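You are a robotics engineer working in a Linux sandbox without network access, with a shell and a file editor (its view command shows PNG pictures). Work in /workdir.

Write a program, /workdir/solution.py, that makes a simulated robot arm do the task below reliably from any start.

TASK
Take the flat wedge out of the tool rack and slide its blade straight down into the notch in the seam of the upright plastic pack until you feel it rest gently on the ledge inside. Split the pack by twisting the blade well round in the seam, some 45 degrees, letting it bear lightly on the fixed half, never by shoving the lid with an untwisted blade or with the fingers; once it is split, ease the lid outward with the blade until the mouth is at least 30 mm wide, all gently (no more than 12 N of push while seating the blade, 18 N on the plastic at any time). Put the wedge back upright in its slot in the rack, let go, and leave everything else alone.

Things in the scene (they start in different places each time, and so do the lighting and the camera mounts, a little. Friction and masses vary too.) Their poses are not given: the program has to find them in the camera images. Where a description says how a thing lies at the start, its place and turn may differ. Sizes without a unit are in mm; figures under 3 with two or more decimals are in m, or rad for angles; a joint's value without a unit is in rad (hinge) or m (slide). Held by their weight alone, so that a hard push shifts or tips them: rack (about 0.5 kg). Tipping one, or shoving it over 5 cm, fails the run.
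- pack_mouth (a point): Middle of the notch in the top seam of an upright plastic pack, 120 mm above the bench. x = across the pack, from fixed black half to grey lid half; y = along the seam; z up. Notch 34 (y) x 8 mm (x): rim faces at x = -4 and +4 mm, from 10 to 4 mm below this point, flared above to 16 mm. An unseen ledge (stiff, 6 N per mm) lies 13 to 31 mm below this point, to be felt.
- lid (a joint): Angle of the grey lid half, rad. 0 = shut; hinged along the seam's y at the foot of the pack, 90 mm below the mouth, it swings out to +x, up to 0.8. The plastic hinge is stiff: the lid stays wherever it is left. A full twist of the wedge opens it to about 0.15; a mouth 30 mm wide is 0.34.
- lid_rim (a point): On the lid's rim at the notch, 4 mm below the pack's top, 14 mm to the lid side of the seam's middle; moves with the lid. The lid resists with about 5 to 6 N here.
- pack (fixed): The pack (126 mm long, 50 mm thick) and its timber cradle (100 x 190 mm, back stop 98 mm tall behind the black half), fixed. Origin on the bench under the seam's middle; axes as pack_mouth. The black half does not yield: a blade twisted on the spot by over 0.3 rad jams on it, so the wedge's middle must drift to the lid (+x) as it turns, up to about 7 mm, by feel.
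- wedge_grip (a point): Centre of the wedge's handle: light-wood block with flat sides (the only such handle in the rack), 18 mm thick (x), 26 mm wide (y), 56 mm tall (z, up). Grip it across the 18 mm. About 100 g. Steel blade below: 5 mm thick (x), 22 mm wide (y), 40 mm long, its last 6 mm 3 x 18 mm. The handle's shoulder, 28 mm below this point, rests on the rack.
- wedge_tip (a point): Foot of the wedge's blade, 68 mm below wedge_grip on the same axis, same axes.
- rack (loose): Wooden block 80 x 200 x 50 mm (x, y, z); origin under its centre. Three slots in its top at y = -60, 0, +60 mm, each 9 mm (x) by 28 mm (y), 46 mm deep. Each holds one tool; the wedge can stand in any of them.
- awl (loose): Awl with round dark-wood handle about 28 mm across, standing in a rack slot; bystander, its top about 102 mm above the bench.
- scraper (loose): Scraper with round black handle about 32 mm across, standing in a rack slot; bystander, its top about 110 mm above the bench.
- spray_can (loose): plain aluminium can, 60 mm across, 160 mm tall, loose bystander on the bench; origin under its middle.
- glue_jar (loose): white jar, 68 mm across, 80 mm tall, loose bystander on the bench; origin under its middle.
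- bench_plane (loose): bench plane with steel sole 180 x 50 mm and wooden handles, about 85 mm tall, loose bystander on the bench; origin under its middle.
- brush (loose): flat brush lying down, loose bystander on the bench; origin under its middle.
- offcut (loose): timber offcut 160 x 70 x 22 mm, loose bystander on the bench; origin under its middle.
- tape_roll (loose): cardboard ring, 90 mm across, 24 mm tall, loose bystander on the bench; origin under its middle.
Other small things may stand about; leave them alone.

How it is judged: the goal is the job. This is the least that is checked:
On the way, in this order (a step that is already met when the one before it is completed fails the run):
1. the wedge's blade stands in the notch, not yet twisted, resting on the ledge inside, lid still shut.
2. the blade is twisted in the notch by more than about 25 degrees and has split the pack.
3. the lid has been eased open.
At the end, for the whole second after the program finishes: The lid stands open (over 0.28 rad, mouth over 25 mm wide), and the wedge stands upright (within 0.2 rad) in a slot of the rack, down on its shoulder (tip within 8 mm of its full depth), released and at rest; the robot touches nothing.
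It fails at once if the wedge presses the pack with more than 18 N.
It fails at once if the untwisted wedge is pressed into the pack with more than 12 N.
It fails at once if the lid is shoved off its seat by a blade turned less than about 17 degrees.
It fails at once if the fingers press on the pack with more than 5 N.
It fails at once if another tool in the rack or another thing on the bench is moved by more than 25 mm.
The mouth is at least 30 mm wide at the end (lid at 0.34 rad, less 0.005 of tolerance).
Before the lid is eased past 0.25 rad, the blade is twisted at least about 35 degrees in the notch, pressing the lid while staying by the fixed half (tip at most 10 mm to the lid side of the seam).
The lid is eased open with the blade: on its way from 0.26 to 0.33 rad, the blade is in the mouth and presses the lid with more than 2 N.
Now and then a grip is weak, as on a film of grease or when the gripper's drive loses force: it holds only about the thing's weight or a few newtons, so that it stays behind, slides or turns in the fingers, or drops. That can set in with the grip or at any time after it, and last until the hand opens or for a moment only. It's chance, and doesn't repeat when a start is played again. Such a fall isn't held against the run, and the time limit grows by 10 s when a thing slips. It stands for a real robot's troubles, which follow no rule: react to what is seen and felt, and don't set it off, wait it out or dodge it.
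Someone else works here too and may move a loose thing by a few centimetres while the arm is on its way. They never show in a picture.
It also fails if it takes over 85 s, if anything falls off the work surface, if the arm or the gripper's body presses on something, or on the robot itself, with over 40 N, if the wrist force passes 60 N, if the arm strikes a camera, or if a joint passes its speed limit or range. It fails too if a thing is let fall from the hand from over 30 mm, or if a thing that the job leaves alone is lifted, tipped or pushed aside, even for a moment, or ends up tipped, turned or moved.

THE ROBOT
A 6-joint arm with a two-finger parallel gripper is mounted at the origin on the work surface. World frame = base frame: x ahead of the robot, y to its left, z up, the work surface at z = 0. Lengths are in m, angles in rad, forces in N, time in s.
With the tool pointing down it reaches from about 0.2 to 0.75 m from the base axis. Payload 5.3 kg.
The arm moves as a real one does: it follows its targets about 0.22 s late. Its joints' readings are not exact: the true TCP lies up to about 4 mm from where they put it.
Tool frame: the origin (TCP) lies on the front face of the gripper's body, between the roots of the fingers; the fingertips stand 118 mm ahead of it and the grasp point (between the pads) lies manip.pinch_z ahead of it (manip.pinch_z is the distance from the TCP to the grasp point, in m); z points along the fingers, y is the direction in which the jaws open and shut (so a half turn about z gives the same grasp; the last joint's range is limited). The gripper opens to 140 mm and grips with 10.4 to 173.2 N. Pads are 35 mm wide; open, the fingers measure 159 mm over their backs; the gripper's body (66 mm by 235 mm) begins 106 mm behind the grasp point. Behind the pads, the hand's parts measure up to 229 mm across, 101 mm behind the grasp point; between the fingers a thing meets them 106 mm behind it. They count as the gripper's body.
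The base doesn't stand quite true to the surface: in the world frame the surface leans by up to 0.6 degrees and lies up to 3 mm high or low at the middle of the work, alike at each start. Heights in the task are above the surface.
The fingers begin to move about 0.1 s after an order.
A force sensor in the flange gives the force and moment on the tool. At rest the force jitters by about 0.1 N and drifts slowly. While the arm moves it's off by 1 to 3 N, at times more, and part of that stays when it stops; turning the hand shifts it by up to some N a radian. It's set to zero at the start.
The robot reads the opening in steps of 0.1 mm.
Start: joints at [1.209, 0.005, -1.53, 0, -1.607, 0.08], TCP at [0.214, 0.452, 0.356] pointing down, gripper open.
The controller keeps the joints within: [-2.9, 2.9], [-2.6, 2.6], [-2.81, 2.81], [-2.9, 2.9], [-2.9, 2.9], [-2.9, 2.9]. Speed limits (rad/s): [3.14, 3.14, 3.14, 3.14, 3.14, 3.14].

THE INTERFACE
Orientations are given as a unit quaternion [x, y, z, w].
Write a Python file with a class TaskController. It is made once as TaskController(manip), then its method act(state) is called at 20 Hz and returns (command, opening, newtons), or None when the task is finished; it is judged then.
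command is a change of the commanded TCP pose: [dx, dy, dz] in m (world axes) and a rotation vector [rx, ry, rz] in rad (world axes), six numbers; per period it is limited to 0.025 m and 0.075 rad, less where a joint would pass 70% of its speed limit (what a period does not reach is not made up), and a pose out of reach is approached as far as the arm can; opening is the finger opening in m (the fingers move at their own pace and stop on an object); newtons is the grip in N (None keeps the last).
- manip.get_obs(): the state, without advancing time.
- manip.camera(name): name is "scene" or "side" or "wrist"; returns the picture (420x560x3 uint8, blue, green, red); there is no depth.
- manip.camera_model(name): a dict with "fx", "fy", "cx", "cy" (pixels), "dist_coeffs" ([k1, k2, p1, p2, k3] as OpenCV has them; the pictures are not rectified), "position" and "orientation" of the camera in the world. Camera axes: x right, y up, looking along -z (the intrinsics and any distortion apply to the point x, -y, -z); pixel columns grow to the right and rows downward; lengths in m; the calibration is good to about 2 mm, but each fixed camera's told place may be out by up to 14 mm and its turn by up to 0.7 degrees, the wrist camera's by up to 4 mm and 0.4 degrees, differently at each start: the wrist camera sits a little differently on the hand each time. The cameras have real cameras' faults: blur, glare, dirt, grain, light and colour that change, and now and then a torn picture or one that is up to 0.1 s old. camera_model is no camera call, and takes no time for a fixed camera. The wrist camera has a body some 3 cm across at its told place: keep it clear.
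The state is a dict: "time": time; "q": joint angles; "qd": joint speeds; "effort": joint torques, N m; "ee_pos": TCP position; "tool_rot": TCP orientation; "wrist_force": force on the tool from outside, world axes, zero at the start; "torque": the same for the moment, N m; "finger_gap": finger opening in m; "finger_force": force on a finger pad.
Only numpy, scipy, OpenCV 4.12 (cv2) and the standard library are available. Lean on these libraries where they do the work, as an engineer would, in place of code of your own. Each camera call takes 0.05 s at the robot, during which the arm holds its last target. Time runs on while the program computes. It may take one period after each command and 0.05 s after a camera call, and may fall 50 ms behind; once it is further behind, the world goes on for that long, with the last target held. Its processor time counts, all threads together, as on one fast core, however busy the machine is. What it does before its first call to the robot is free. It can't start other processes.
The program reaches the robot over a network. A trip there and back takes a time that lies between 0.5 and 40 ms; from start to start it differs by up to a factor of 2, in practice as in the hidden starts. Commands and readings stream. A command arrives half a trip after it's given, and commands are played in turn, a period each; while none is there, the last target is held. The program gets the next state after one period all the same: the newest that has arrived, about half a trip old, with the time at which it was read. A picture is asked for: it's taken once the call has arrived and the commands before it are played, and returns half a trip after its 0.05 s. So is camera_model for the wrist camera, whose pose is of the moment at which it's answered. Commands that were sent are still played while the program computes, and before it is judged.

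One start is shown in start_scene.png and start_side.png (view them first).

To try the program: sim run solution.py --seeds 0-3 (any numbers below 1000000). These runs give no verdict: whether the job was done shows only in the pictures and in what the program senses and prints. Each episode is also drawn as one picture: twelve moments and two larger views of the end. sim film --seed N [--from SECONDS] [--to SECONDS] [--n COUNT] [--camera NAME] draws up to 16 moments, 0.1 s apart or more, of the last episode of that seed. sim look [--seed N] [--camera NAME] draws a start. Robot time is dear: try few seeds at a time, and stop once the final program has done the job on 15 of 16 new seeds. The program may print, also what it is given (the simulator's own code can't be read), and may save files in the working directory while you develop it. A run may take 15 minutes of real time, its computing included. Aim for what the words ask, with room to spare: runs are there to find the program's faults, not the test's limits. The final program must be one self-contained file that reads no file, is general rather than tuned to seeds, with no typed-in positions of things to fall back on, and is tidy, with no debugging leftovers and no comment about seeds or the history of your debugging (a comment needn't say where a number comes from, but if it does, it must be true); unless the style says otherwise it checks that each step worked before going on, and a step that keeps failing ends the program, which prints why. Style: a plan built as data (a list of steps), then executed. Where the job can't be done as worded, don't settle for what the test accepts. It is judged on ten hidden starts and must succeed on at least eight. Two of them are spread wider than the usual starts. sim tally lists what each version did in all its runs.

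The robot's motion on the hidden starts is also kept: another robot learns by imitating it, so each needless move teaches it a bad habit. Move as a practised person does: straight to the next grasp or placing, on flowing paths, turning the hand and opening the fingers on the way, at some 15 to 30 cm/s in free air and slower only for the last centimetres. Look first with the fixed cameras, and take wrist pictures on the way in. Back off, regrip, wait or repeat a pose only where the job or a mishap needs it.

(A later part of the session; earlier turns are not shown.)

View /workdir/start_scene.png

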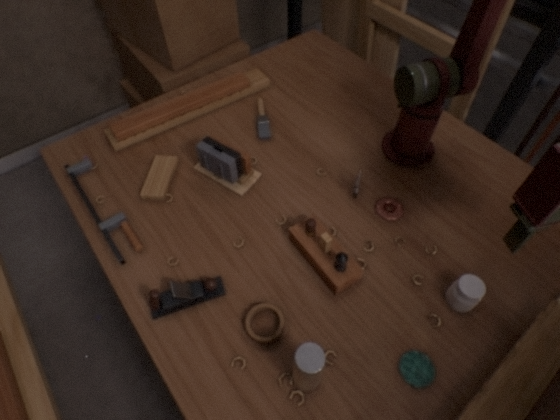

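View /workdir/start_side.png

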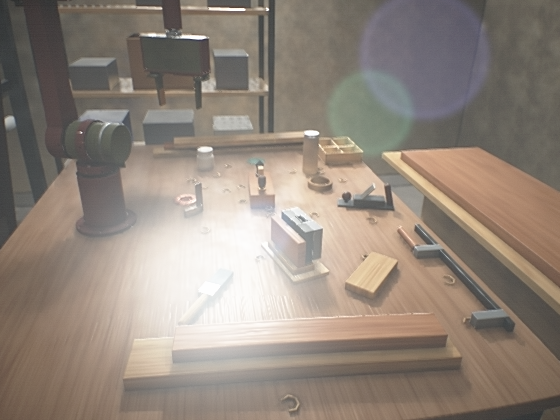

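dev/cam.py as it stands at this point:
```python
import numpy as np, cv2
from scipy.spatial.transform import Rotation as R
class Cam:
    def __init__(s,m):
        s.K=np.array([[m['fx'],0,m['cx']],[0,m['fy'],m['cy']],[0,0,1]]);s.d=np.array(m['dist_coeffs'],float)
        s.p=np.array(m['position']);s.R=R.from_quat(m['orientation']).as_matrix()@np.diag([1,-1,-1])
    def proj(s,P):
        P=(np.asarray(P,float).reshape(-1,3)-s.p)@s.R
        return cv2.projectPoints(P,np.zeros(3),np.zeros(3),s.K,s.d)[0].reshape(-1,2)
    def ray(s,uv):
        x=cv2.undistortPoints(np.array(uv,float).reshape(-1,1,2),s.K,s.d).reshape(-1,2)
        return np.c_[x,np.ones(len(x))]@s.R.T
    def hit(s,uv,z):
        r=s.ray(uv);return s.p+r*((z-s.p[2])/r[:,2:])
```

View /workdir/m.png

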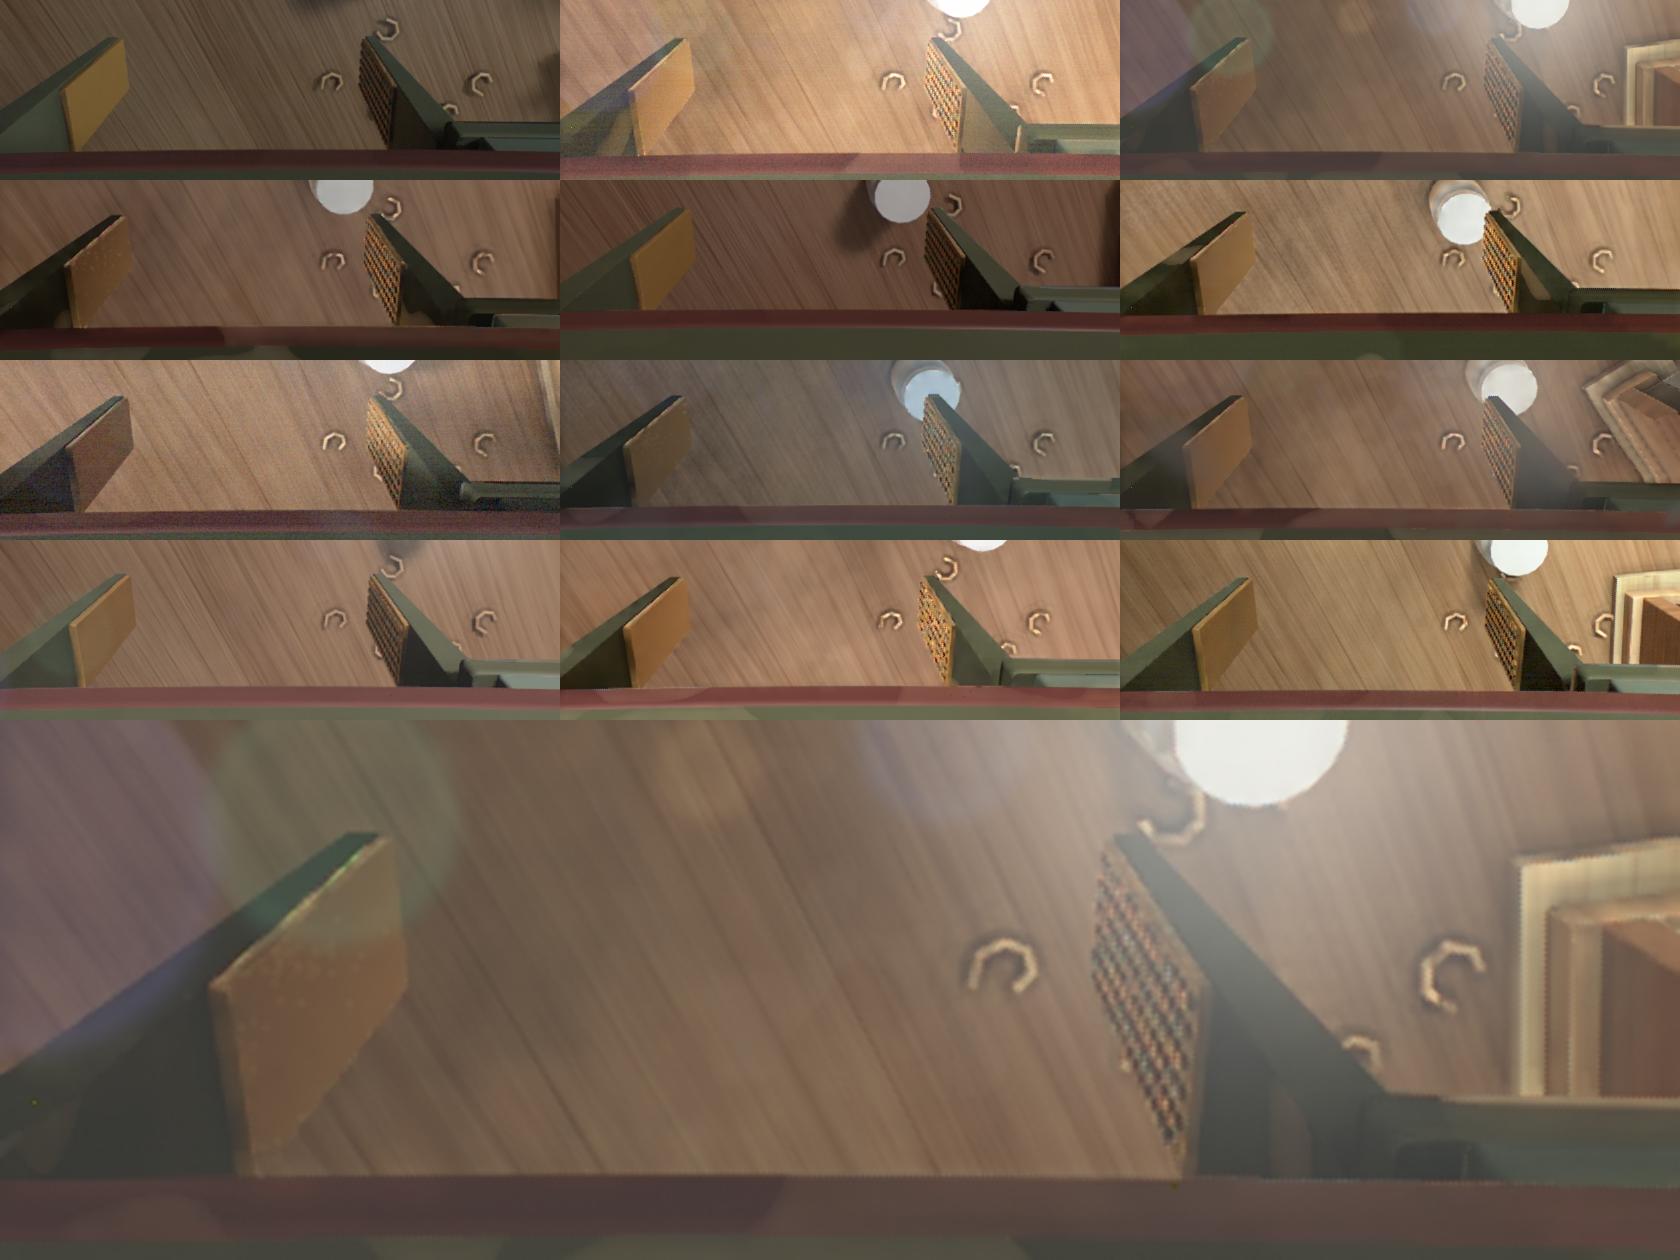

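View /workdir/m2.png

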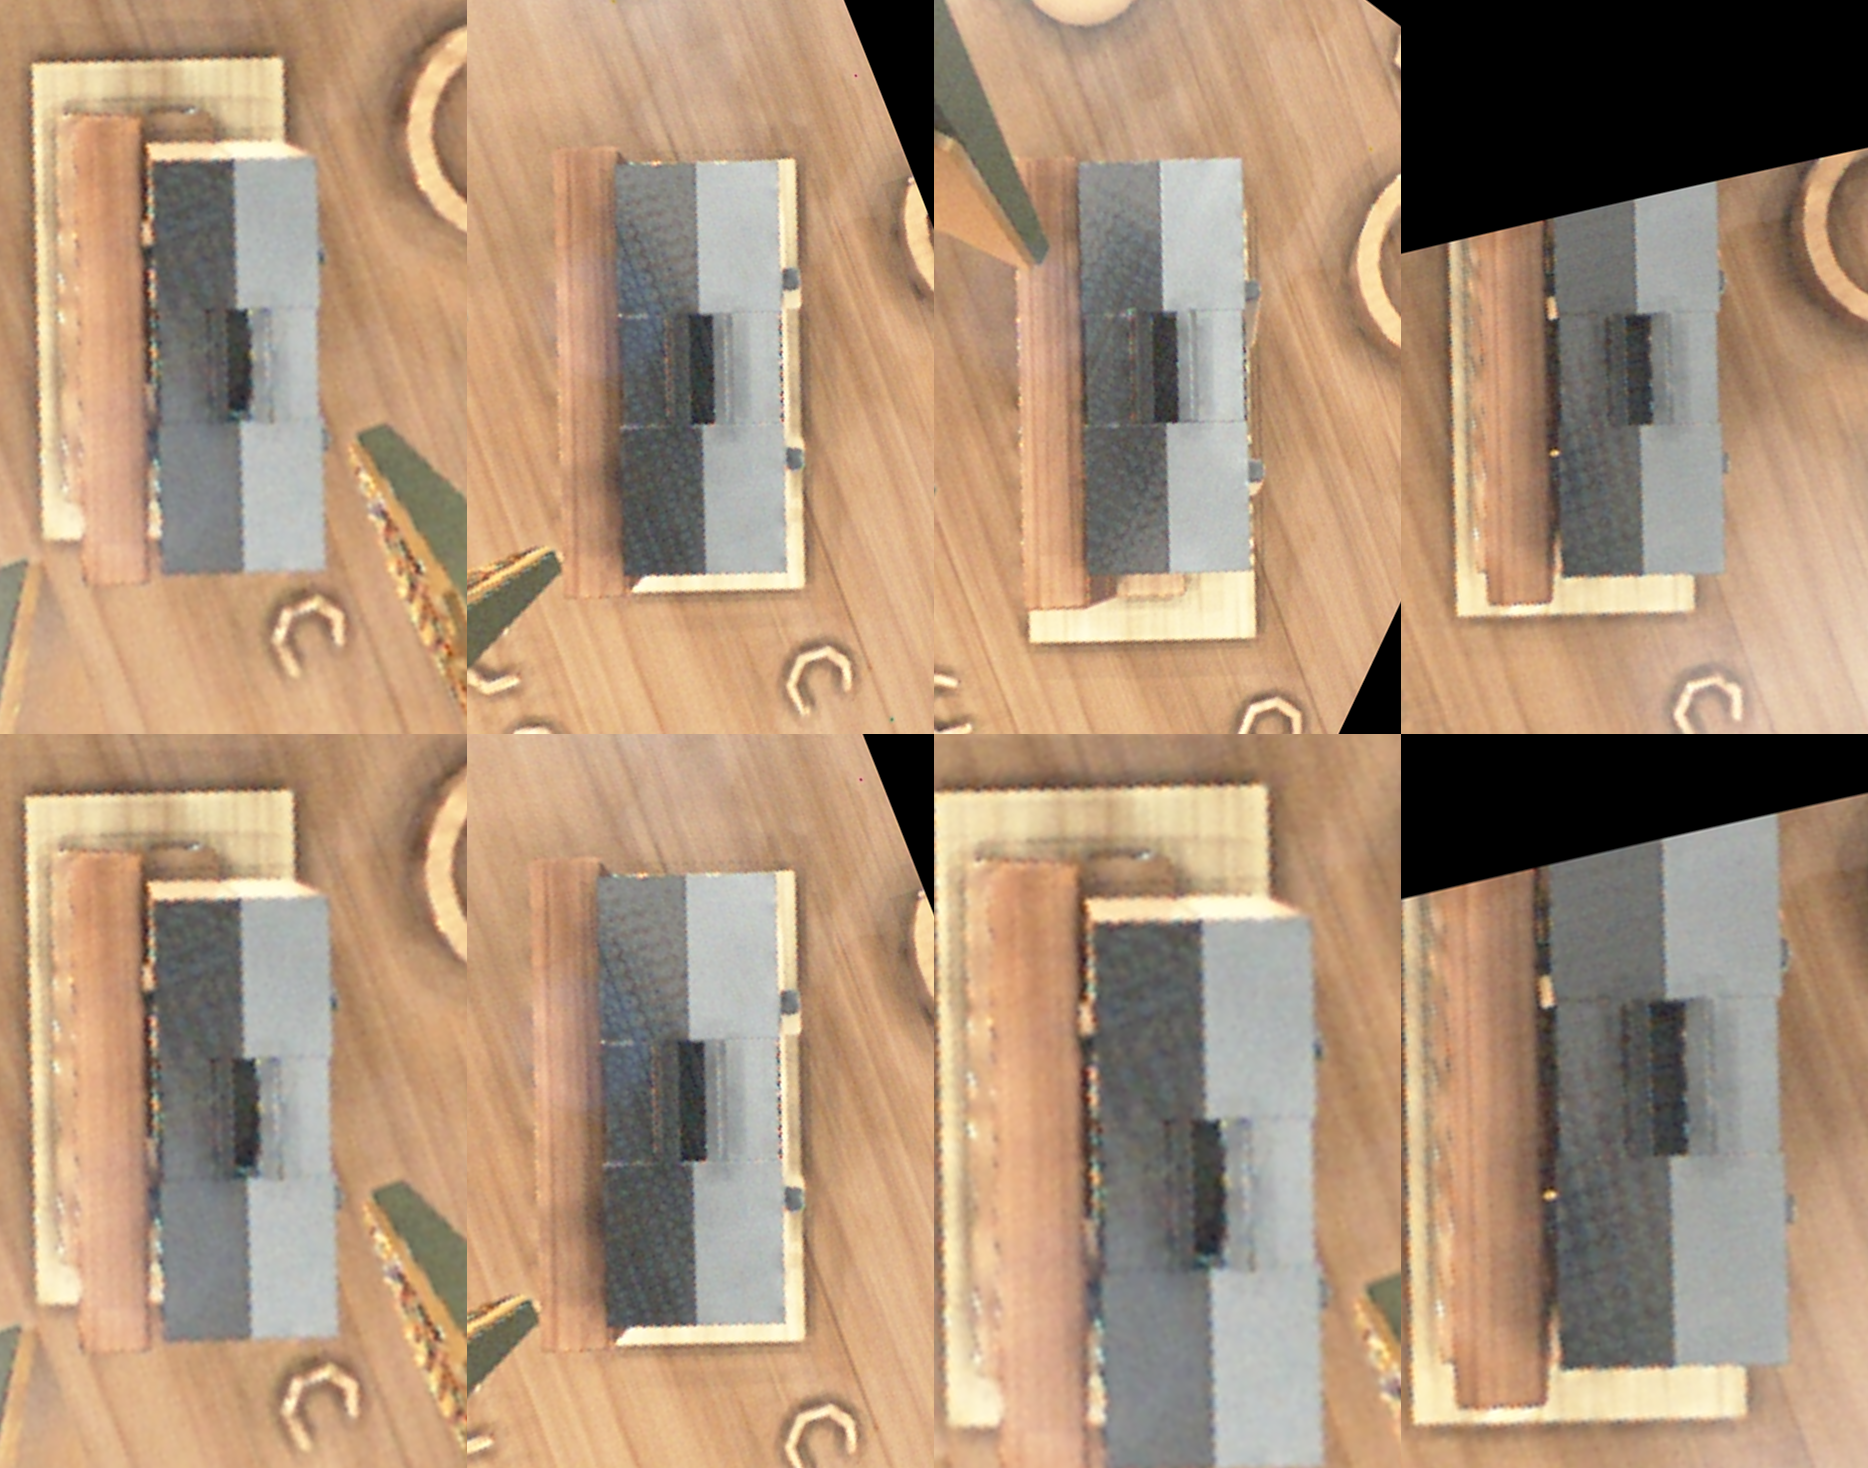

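```bash
cd /workdir; cat > dev/vis.py <<'E'
import itertools
import cv2
import numpy as np
from scipy.spatial.transform import Rotation

MM = 1e-3

def rot_z(a):
    c, s = np.cos(a), np.sin(a)
    return np.array([[c, -s, 0.0], [s, c, 0.0], [0.0, 0.0, 1.0]])

def place(points, pose):
    return points @ rot_z(pose[3]).T + pose[:3]

class View:
    def __init__(self, image, model, position=None, axes=None):
        self.image = image
        self.K = np.array([[model["fx"], 0, model["cx"]], [0, model["fy"], model["cy"]], [0, 0, 1.0]])
        self.dist = np.array(model["dist_coeffs"], float)
        self.position = np.array(model["position"], float) if position is None else position
        self.axes = Rotation.from_quat(model["orientation"]).as_matrix() * [1, -1, -1] if axes is None else axes

    def project(self, points):
        local = (points - self.position) @ self.axes
        xy = local[..., :2] / np.maximum(local[..., 2:], 1e-3)
        r2 = np.minimum((xy ** 2).sum(-1, keepdims=True), 1.0)
        k1, k2, _, _, k3 = self.dist
        return xy * (1 + r2 * (k1 + r2 * (k2 + r2 * k3))) * np.diag(self.K)[:2] + self.K[:2, 2]

    def on_plane(self, points, height):
        rays = points - self.position
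        return self.position[:2] + rays[..., :2] * (height - self.position[2]) / rays[..., 2:]

def block(x0, x1, y0, y1, z0, z1):
    return MM * np.array([[(x0, y0, z), (x1, y0, z), (x1, y1, z), (x0, y1, z)] for z in (z0, z1)], float)

def post(y, radius, z0, z1):
    a = np.linspace(0, 2 * np.pi, 10, endpoint=False)
    return MM * np.array([np.c_[radius * np.cos(a), y + radius * np.sin(a), np.full(10, z)] for z in (z0, z1)])

# (lightness, warmth, redness) against the bench
BLACK=(-0.8,-0.6,-0.3); GREY=(0.0,-0.9,-0.5); PALE=(0.35,0.0,-0.25); RED=(-0.1,0.2,0.2); RED_SIDE=(-0.4,0.2,0.2); DARK=(-0.65,-0.1,0.1)
GREY_SIDE=(-0.3,-0.7,-0.4)
PACK=[[(block(-68,32,-95,95,0,10),PALE,PALE)],
      [(block(-50,0,-75,75,10,30),RED,RED_SIDE)],
      [(block(-45,-26,-74,74,30,98),RED,RED_SIDE),(block(-25,0,-63,63,30,120),BLACK,BLACK),(block(0,25,-63,63,30,120),GREY,GREY_SIDE)],
      [(block(-5,4,-17,17,120,120),BLACK,BLACK)]]
def rack_shape(order):
    tools={'wedge':lambda y:(block(-9,9,y-13,y+13,50,106),(0.45,0,-0.2),(0.1,0,-0.1)),'awl':lambda y:(post(y,13,50,102),DARK,DARK),
      'scraper':lambda y:(post(y,15,50,110),(-1,-.6,-.3),(-1,-.6,-.3)),'slot':lambda y:(block(-4.5,4.5,y-14,y+14,50,50),DARK,DARK)}
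    return [[(block(-40,40,-100,100,0,50),RED,RED_SIDE)],[tools[n](y) for n,y in zip(order,(-60,0,60))]]
ORDERS=list(itertools.permutations(('wedge','awl','scraper')))

def tones(bgr):
    b,g,r=cv2.split(np.log(bgr.astype(np.float32)+8))
    return cv2.merge([(b+g+r)/3,1.3*(r-b),2*(r-g)])

class Chart:
    def __init__(self,view,centre,half,cell,height):
        self.view,self.cell,self.height=view,cell,height
        self.origin=np.array(centre)-half
        n=(2*np.array(half)/cell).astype(int)+1
        gx,gy=np.meshgrid(*[self.origin[k]+cell*np.arange(n[k]) for k in (0,1)])
        uv=view.project(np.dstack([gx,gy,np.full_like(gx,height)])).astype(np.float32)
        scale=cell*view.K[0,0]/np.linalg.norm(view.position-[*centre,height])
        flat=cv2.remap(cv2.GaussianBlur(view.image,(0,0),0.45*scale),uv,None,cv2.INTER_LINEAR,borderMode=cv2.BORDER_REPLICATE)
        small=cv2.resize(flat,None,fx=cell/.012,fy=cell/.012,interpolation=cv2.INTER_AREA)
        bench=cv2.resize(cv2.medianBlur(small,25),flat.shape[1::-1])
        self.tones=np.clip(tones(flat)-tones(bench),-1.1,0.6)
    def draw(self,shape,pose):
        parts=[]
        for layer in shape:
            placed=[(place(p,pose),t,s) for p,t,s in layer]
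            parts+=sorted(placed,key=lambda p:-np.linalg.norm(p[0][0].mean(0)[:2]-self.view.position[:2]))
        outlines=[(self.view.on_plane(p[0],self.height)-self.origin)/self.cell for p in parts]
        every=np.concatenate([o.reshape(-1,2) for o in outlines])
        corner=np.floor(every.min(0)).astype(int)-2
        size=np.ceil(every.max(0)).astype(int)+3-corner
        canvas=np.zeros((2*size[1],2*size[0],3),np.float32)
        for o,(_,top,side) in zip(outlines,parts):
            px=np.round(((o-corner)*2+.5)*16).astype(np.int32)
            cv2.fillConvexPoly(canvas,cv2.convexHull(px.reshape(-1,2)),side,shift=4)
            cv2.fillConvexPoly(canvas,px[1],top,shift=4)
        return cv2.resize(canvas,tuple(size),interpolation=cv2.INTER_AREA),corner
    def match(self,shape,pose,reach):
        t,corner=self.draw(shape,pose)
        r=int(round(reach/self.cell))
        size=np.array(t.shape[1::-1])+2*r
        win=cv2.warpAffine(self.tones,np.float32([[1,0,r-corner[0]],[0,1,r-corner[1]]]),tuple(size),flags=cv2.INTER_NEAREST)
        s=cv2.matchTemplate(win,t,cv2.TM_CCOEFF_NORMED)
        _,best,_,at=cv2.minMaxLoc(s)
        return best,pose+np.r_[(np.array(at)-r)*self.cell,0,0]
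E
cat > dev/t1.py <<'E'
import sys;sys.path.insert(0,'dev')
from vis import *
import pickle,glob,time
cv2.setNumThreads(1)
D=[pickle.load(open(f,'rb')) for f in sorted(glob.glob('data/p0*'))]
out=[]
for d in D:
  row=[]
  for c in ('scene','side'):
    t0=time.time()
    v=View(np.median(d[c],0).astype('u1'),d[c+'_m'])
    ch=Chart(v,(.5,0),np.array([.42,.62]),.006,.07)
    im=np.clip(128+100*ch.tones,0,255).astype('u1')
    for name,shapes,turn in (('pack',[PACK],2*np.pi),('rack',[rack_shape(o) for o in ORDERS[:3]+ORDERS[3:]],np.pi)):
      C=[]
      for x in (.39,.63):
        for y in (-.36,-.12,.12,.36):
          C.append(max((ch.match(s,np.array([x,y,0,a]),.12)+(i,) for a in np.arange(-turn/2,turn/2,np.pi/12) for i,s in enumerate(shapes)),key=lambda c:c[0]))
      C.sort(key=lambda c:-c[0])
      b=C[0];sec=[c_ for c_ in C if np.linalg.norm(c_[1][:2]-b[1][:2])>.08][0]
      print(c,name,'%.2f'%b[0],b[1].round(3),b[2],'2nd %.2f'%sec[0],end=' | ')
    row.append(im)
  print('%.1f'%(time.time()-t0));out.append(np.vstack(row))
cv2.imwrite('m.png',np.hstack(out))
E
python3 dev/t1.py
```

View /workdir/m.png

```text
scene pack 0.77 [ 0.588 -0.24   0.     0.262] 0 2nd 0.46 | scene rack 0.54 [ 0.6   0.12  0.   -0.  ] 2 2nd 0.41 | side pack 0.57 [ 0.57  -0.282  0.     0.262] 0 2nd 0.37 | side rack 0.41 [ 0.51  -0.27   0.    -1.309] 0 2nd 0.39 | 1.9
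scene pack 0.74 [ 0.63   0.096  0.    -0.262] 0 2nd 0.48 | scene rack 0.63 [ 0.48  -0.246  0.     0.262] 3 2nd 0.45 | side pack 0.51 [ 0.624  0.066  0.    -0.262] 0 2nd 0.38 | side rack 0.58 [ 0.468 -0.264  0.     0.262] 5 2nd 0.50 | 2.0
scene pack 0.72 [ 0.498  0.15   0.    -0.262] 0 2nd 0.59 | scene rack 0.64 [ 0.594 -0.156  0.    -0.262] 0 2nd 0.42 | side pack 0.47 [0.492 0.156 0.    0.   ] 0 2nd 0.33 | side rack 0.50 [ 0.612 -0.168  0.    -0.262] 0 2nd 0.45 | 2.1
scene pack 0.75 [ 0.492 -0.174  0.     0.   ] 0 2nd 0.46 | scene rack 0.58 [ 0.552  0.156  0.    -0.262] 3 2nd 0.39 | side pack 0.41 [ 0.48  -0.228  0.     0.262] 0 2nd 0.37 | side rack 0.41 [ 0.474 -0.24   0.     0.262] 5 2nd 0.34 | 2.2
scene pack 0.77 [ 0.486 -0.198  0.     0.   ] 0 2nd 0.47 | scene rack 0.48 [ 0.534  0.12   0.    -0.262] 2 2nd 0.44 | side pack 0.37 [ 0.474 -0.216  0.     0.262] 0 2nd 0.28 | side rack 0.44 [ 0.456 -0.192  0.    -0.262] 3 2nd 0.42 | 3.2
scene pack 0.79 [ 0.582  0.168  0.    -0.262] 0 2nd 0.51 | scene rack 0.61 [ 0.558 -0.24   0.    -0.262] 5 2nd 0.48 | side pack 0.41 [0.564 0.036 0.    0.   ] 0 2nd 0.35 | side rack 0.54 [ 0.558  0.096  0.    -0.262] 3 2nd 0.45 | 2.1
scene pack 0.72 [0.57 0.21 0.   0.  ] 0 2nd 0.51 | scene rack 0.59 [ 0.648 -0.174  0.    -0.   ] 0 2nd 0.42 | side pack 0.49 [0.57  0.216 0.    0.   ] 0 2nd 0.37 | side rack 0.46 [ 0.564  0.198  0.    -0.262] 3 2nd 0.44 | 2.0
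scene pack 0.79 [ 0.528 -0.162  0.    -0.262] 0 2nd 0.50 | scene rack 0.62 [ 0.6    0.102  0.    -0.   ] 0 2nd 0.44 | side pack 0.45 [ 0.51  -0.276  0.     0.   ] 0 2nd 0.33 | side rack 0.56 [ 0.51  -0.228  0.    -0.262] 3 2nd 0.37 | 2.1
scene pack 0.73 [0.516 0.21  0.    0.262] 0 2nd 0.44 | scene rack 0.50 [ 0.558 -0.24   0.    -0.262] 4 2nd 0.38 | side pack 0.65 [0.498 0.174 0.    0.262] 0 2nd 0.53 | side rack 0.52 [ 0.534 -0.324  0.     1.309] 1 2nd 0.50 | 2.1
scene pack 0.86 [ 0.57  -0.174  0.     0.262] 0 2nd 0.50 | scene rack 0.48 [0.618 0.186 0.    0.262] 2 2nd 0.43 | side pack 0.46 [ 0.552 -0.228  0.     0.262] 0 2nd 0.33 | side rack 0.44 [ 0.354  0.12   0.    -0.   ] 0 2nd 0.43 | 2.2
scene pack 0.71 [ 0.636  0.126  0.    -0.262] 0 2nd 0.47 | scene rack 0.61 [ 0.546 -0.216  0.     0.262] 4 2nd 0.42 | side pack 0.57 [ 0.708 -0.156  0.     1.571] 0 2nd 0.42 | side rack 0.54 [ 0.606  0.09   0.    -0.262] 3 2nd 0.53 | 2.1
scene pack 0.73 [ 0.486  0.15   0.    -0.262] 0 2nd 0.46 | scene rack 0.66 [ 0.48  -0.144  0.    -0.262] 5 2nd 0.53 | side pack 0.36 [0.444 0.174 0.    2.356] 0 2nd 0.29 | side rack 0.46 [ 0.462  0.21   0.    -0.262] 3 2nd 0.43 | 2.2
scene pack 0.81 [ 0.51  -0.192  0.    -0.262] 0 2nd 0.52 | scene rack 0.52 [ 0.552  0.222  0.    -0.262] 5 2nd 0.51 | side pack 0.62 [ 0.492 -0.222  0.    -0.262] 0 2nd 0.45 | side rack 0.53 [ 0.528  0.21   0.    -0.262] 5 2nd 0.49 | 2.4
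scene pack 0.82 [ 0.474 -0.132  0.    -0.262] 0 2nd 0.62 | scene rack 0.62 [ 0.528  0.294  0.    -0.262] 0 2nd 0.45 | side pack 0.51 [ 0.468 -0.144  0.     0.   ] 0 2nd 0.44 | side rack 0.50 [ 0.456 -0.192  0.    -0.262] 3 2nd 0.41 | 2.3
```

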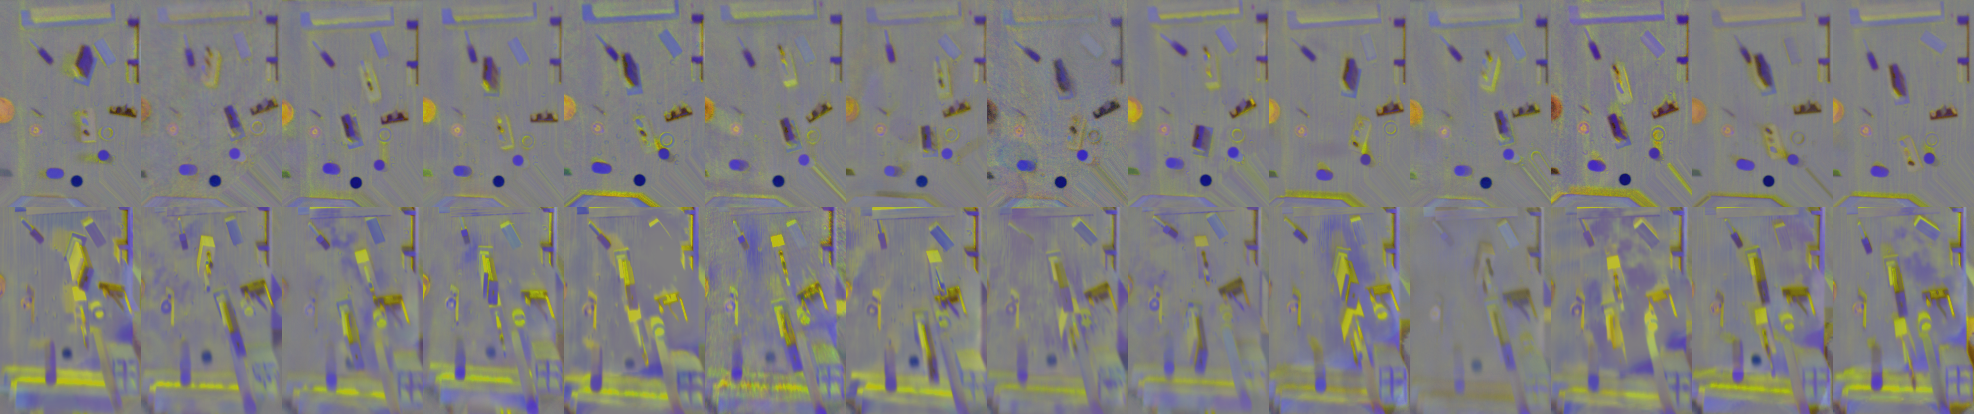

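```bash
cd /workdir; cat > dev/t2.py <<'E'
import sys;sys.path.insert(0,'dev')
from vis import *
import pickle,glob,time
cv2.setNumThreads(1)
D=[pickle.load(open(f,'rb')) for f in sorted(glob.glob('data/p0*'))]
out=[];T={}
def measure(ch,shape,pose,names,tag):
    flat=[p for l in shape for p in l]
    for k,n in enumerate(names):
      for j,f in enumerate(('top','side')):
        i=0;S=[]
        for l in shape:
          L=[]
          for p in l:
            L.append((p[0],(1,1,1) if (i==k and j==0) else (0,0,0),(1,1,1) if (i==k and j==1) else (0,0,0)));i+=1
          S.append(L)
        t,c=ch.draw(S,pose);m=t[...,0]>.7
        if m.sum()>2:T.setdefault((tag,n,f),[]).append(ch.tones[c[1]:c[1]+t.shape[0],c[0]:c[0]+t.shape[1]][m].mean(0))
GT=[]
for d in D:
    row=[]
    v=View(np.median(d['scene'],0).astype('u1'),d['scene_m'])
    ch=Chart(v,(.5,0),np.array([.42,.62]),.006,.07);g=[]
    for name,shapes,turn in (('pack',[PACK],2*np.pi),('rack',[rack_shape(o) for o in ORDERS],np.pi)):
      b=max((ch.match(s,np.array([.55,y,0,a]),.15) for y in (-.18,.18) for a in np.arange(-.5,.5,.1) for s in shapes),key=lambda c:c[0])
      c2=Chart(v,b[1][:2],np.array([.2,.2]),.003,.07)
      C=sorted((c2.match(s,b[1]+[0,0,0,a],.02)+(i,) for a in np.arange(-.12,.13,.04) for i,s in enumerate(shapes)),key=lambda c:-c[0]);b=C[0]
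      print(name,'%.2f'%b[0],b[1].round(3),ORDERS[b[2]] if name=='rack' else '',[round(c[0],2) for c in C if c[2]!=b[2]][:1],end=' ')
      measure(c2,shapes[b[2]],b[1],['base','plinth','stop','black','lid','notch'] if name=='pack' else ['rack',*ORDERS[b[2]]],name)
      t,c=c2.draw(shapes[b[2]],b[1]);z=np.zeros_like(c2.tones);z[c[1]:c[1]+t.shape[0],c[0]:c[0]+t.shape[1]]=t
      row+=[np.clip(128+120*x,0,255).astype('u1') for x in (c2.tones,z)];g.append((b[1],b[2]))
    print();out.append(np.vstack(row));GT.append(g)
pickle.dump(GT,open('data/gt.pkl','wb'))
cv2.imwrite('m.png',np.hstack(out))
for k,v in T.items():print(k,np.mean(v,0).round(2),np.std(v,0).round(2))
E
python3 dev/t2.py
```

View /workdir/m.png

```text
pack 0.78 [ 0.586 -0.249  0.     0.3  ]  [] rack 0.58 [ 0.598  0.117  0.    -0.   ] ('awl', 'wedge', 'scraper') [0.38] 
pack 0.76 [ 0.631  0.099  0.    -0.34 ]  [] rack 0.66 [ 0.481 -0.243  0.     0.2  ] ('scraper', 'awl', 'wedge') [0.64] 
pack 0.77 [ 0.493  0.15   0.    -0.3  ]  [] rack 0.63 [ 0.592 -0.153  0.    -0.34 ] ('wedge', 'awl', 'scraper') [0.51] 
pack 0.76 [ 0.484 -0.177  0.     0.04 ]  [] rack 0.63 [ 0.547  0.156  0.    -0.2  ] ('awl', 'scraper', 'wedge') [0.47] 
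pack 0.83 [ 0.481 -0.195  0.    -0.14 ]  [] rack 0.47 [ 0.556  0.177  0.    -0.34 ] ('wedge', 'scraper', 'awl') [0.35] 
pack 0.79 [ 0.583  0.171  0.    -0.3  ]  [] rack 0.63 [ 0.553 -0.249  0.    -0.2  ] ('scraper', 'awl', 'wedge') [0.51] 
pack 0.74 [ 0.574  0.213  0.    -0.1  ]  [] rack 0.65 [ 0.646 -0.177  0.    -0.1  ] ('wedge', 'awl', 'scraper') [0.51] 
pack 0.80 [ 0.529 -0.162  0.    -0.2  ]  [] rack 0.63 [0.598 0.159 0.    0.24 ] ('awl', 'scraper', 'wedge') [0.46] 
pack 0.76 [0.52 0.21 0.   0.24]  [] rack 0.56 [ 0.562 -0.237  0.    -0.1  ] ('scraper', 'wedge', 'awl') [0.43] 
pack 0.87 [ 0.568 -0.171  0.     0.2  ]  [] rack 0.48 [0.616 0.186 0.    0.24 ] ('awl', 'wedge', 'scraper') [0.36] 
pack 0.72 [ 0.634  0.129  0.    -0.24 ]  [] rack 0.64 [ 0.541 -0.219  0.     0.24 ] ('scraper', 'wedge', 'awl') [0.51] 
pack 0.74 [ 0.481  0.147  0.    -0.32 ]  [] rack 0.67 [ 0.484 -0.141  0.    -0.24 ] ('scraper', 'awl', 'wedge') [0.54] 
pack 0.85 [ 0.511 -0.192  0.    -0.2  ]  [] rack 0.55 [ 0.556  0.222  0.    -0.26 ] ('scraper', 'awl', 'wedge') [0.43] 
pack 0.86 [ 0.469 -0.135  0.    -0.2  ]  [] rack 0.67 [ 0.529  0.3    0.    -0.34 ] ('wedge', 'awl', 'scraper') [0.47] 
('pack', 'base', 'top') [ 0.13 -0.16 -0.2 ] [0.11 0.04 0.04]
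('pack', 'base', 'side') [-0.08 -0.01 -0.08] [0.13 0.05 0.05]
('pack', 'plinth', 'top') [-0.11 -0.03 -0.08] [0.19 0.1  0.07]
('pack', 'plinth', 'side') [-0.01 -0.02 -0.07] [0.15 0.07 0.06]
('pack', 'stop', 'top') [-0.14  0.04  0.08] [0.11 0.06 0.04]
('pack', 'stop', 'side') [-0.35  0.17  0.16] [0.12 0.11 0.08]
('pack', 'black', 'top') [-0.46 -0.47 -0.32] [0.15 0.08 0.06]
('pack', 'black', 'side') [-0.56 -0.2  -0.13] [0.24 0.13 0.1 ]
('pack', 'lid', 'top') [ 0.06 -0.7  -0.5 ] [0.08 0.06 0.04]
('pack', 'lid', 'side') [-0.14 -0.43 -0.3 ] [0.12 0.12 0.1 ]
('pack', 'notch', 'top') [-0.84 -0.69 -0.48] [0.13 0.08 0.07]
('rack', 'rack', 'top') [-0.13  0.1   0.11] [0.09 0.06 0.04]
('rack', 'rack', 'side') [-0.38  0.19  0.17] [0.1  0.11 0.06]
('rack', 'awl', 'top') [-0.4  -0.03  0.09] [0.1  0.08 0.07]
('rack', 'awl', 'side') [-0.47  0.15  0.15] [0.13 0.15 0.11]
('rack', 'wedge', 'top') [ 0.31 -0.12 -0.14] [0.07 0.05 0.05]
('rack', 'wedge', 'side') [-0.03  0.03  0.  ] [0.1  0.06 0.06]
('rack', 'scraper', 'top') [-0.48 -0.24 -0.14] [0.15 0.07 0.06]
('rack', 'scraper', 'side') [-0.63 -0.13 -0.02] [0.09 0.14 0.12]
```

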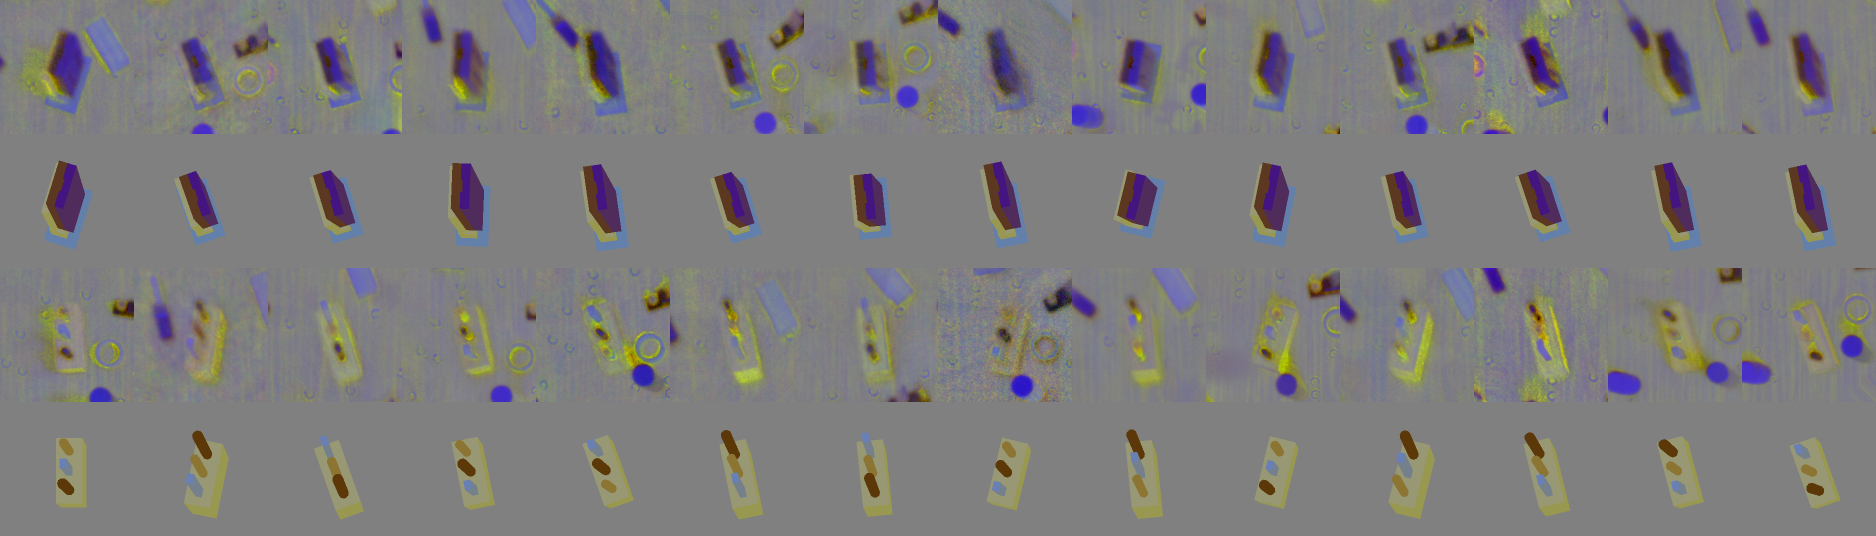

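```bash
cd /workdir; cat > dev/t3.py <<'E'
import sys;sys.path.insert(0,'dev')
from vis import *
from cam import Cam
import pickle,glob,time
D=[pickle.load(open(f,'rb')) for f in sorted(glob.glob('data/p0*'))]
P,L=pickle.load(open('data/p1.pkl','rb'))
def tv(img,m,s):
    v=View(img,m);T=Rotation.from_quat(s['tool_rot']).as_matrix()
    return View(img,m,T.T@(v.position-s['ee_pos']),T.T@v.axes)
def rect(v,x=.0175):
    y,z=np.meshgrid(np.arange(-.125,.125,.0003),np.arange(.125,-.005,-.0003))
    return cv2.remap(v.image,v.project(np.dstack([y*0+x,y,z])).astype('f4'),None,cv2.INTER_CUBIC)
I=[rect(tv(np.median(d['wrist'],0).astype('u1'),d['wrist_m'],d['state'])) for d in D]
I=[np.clip(i*(140/i.mean()),0,255).astype('u1') for i in I]
a=[I[1],rect(tv(*P[4])),np.mean(I,0).astype('u1'),I[10],I[3],I[5]]
for i in a:
  for y in range(-120,121,10):
    for z in range(0,121,10): cv2.circle(i,(int((y+125)/.3),int((125-z)/.3)),1,(255,0,0) if y and z!=100 else (0,0,255),-1)
cv2.imwrite('m.png',np.vstack([np.hstack(a[k:k+2]) for k in (0,2,4)]))
E
python3 dev/t3.py
```

View /workdir/m.png

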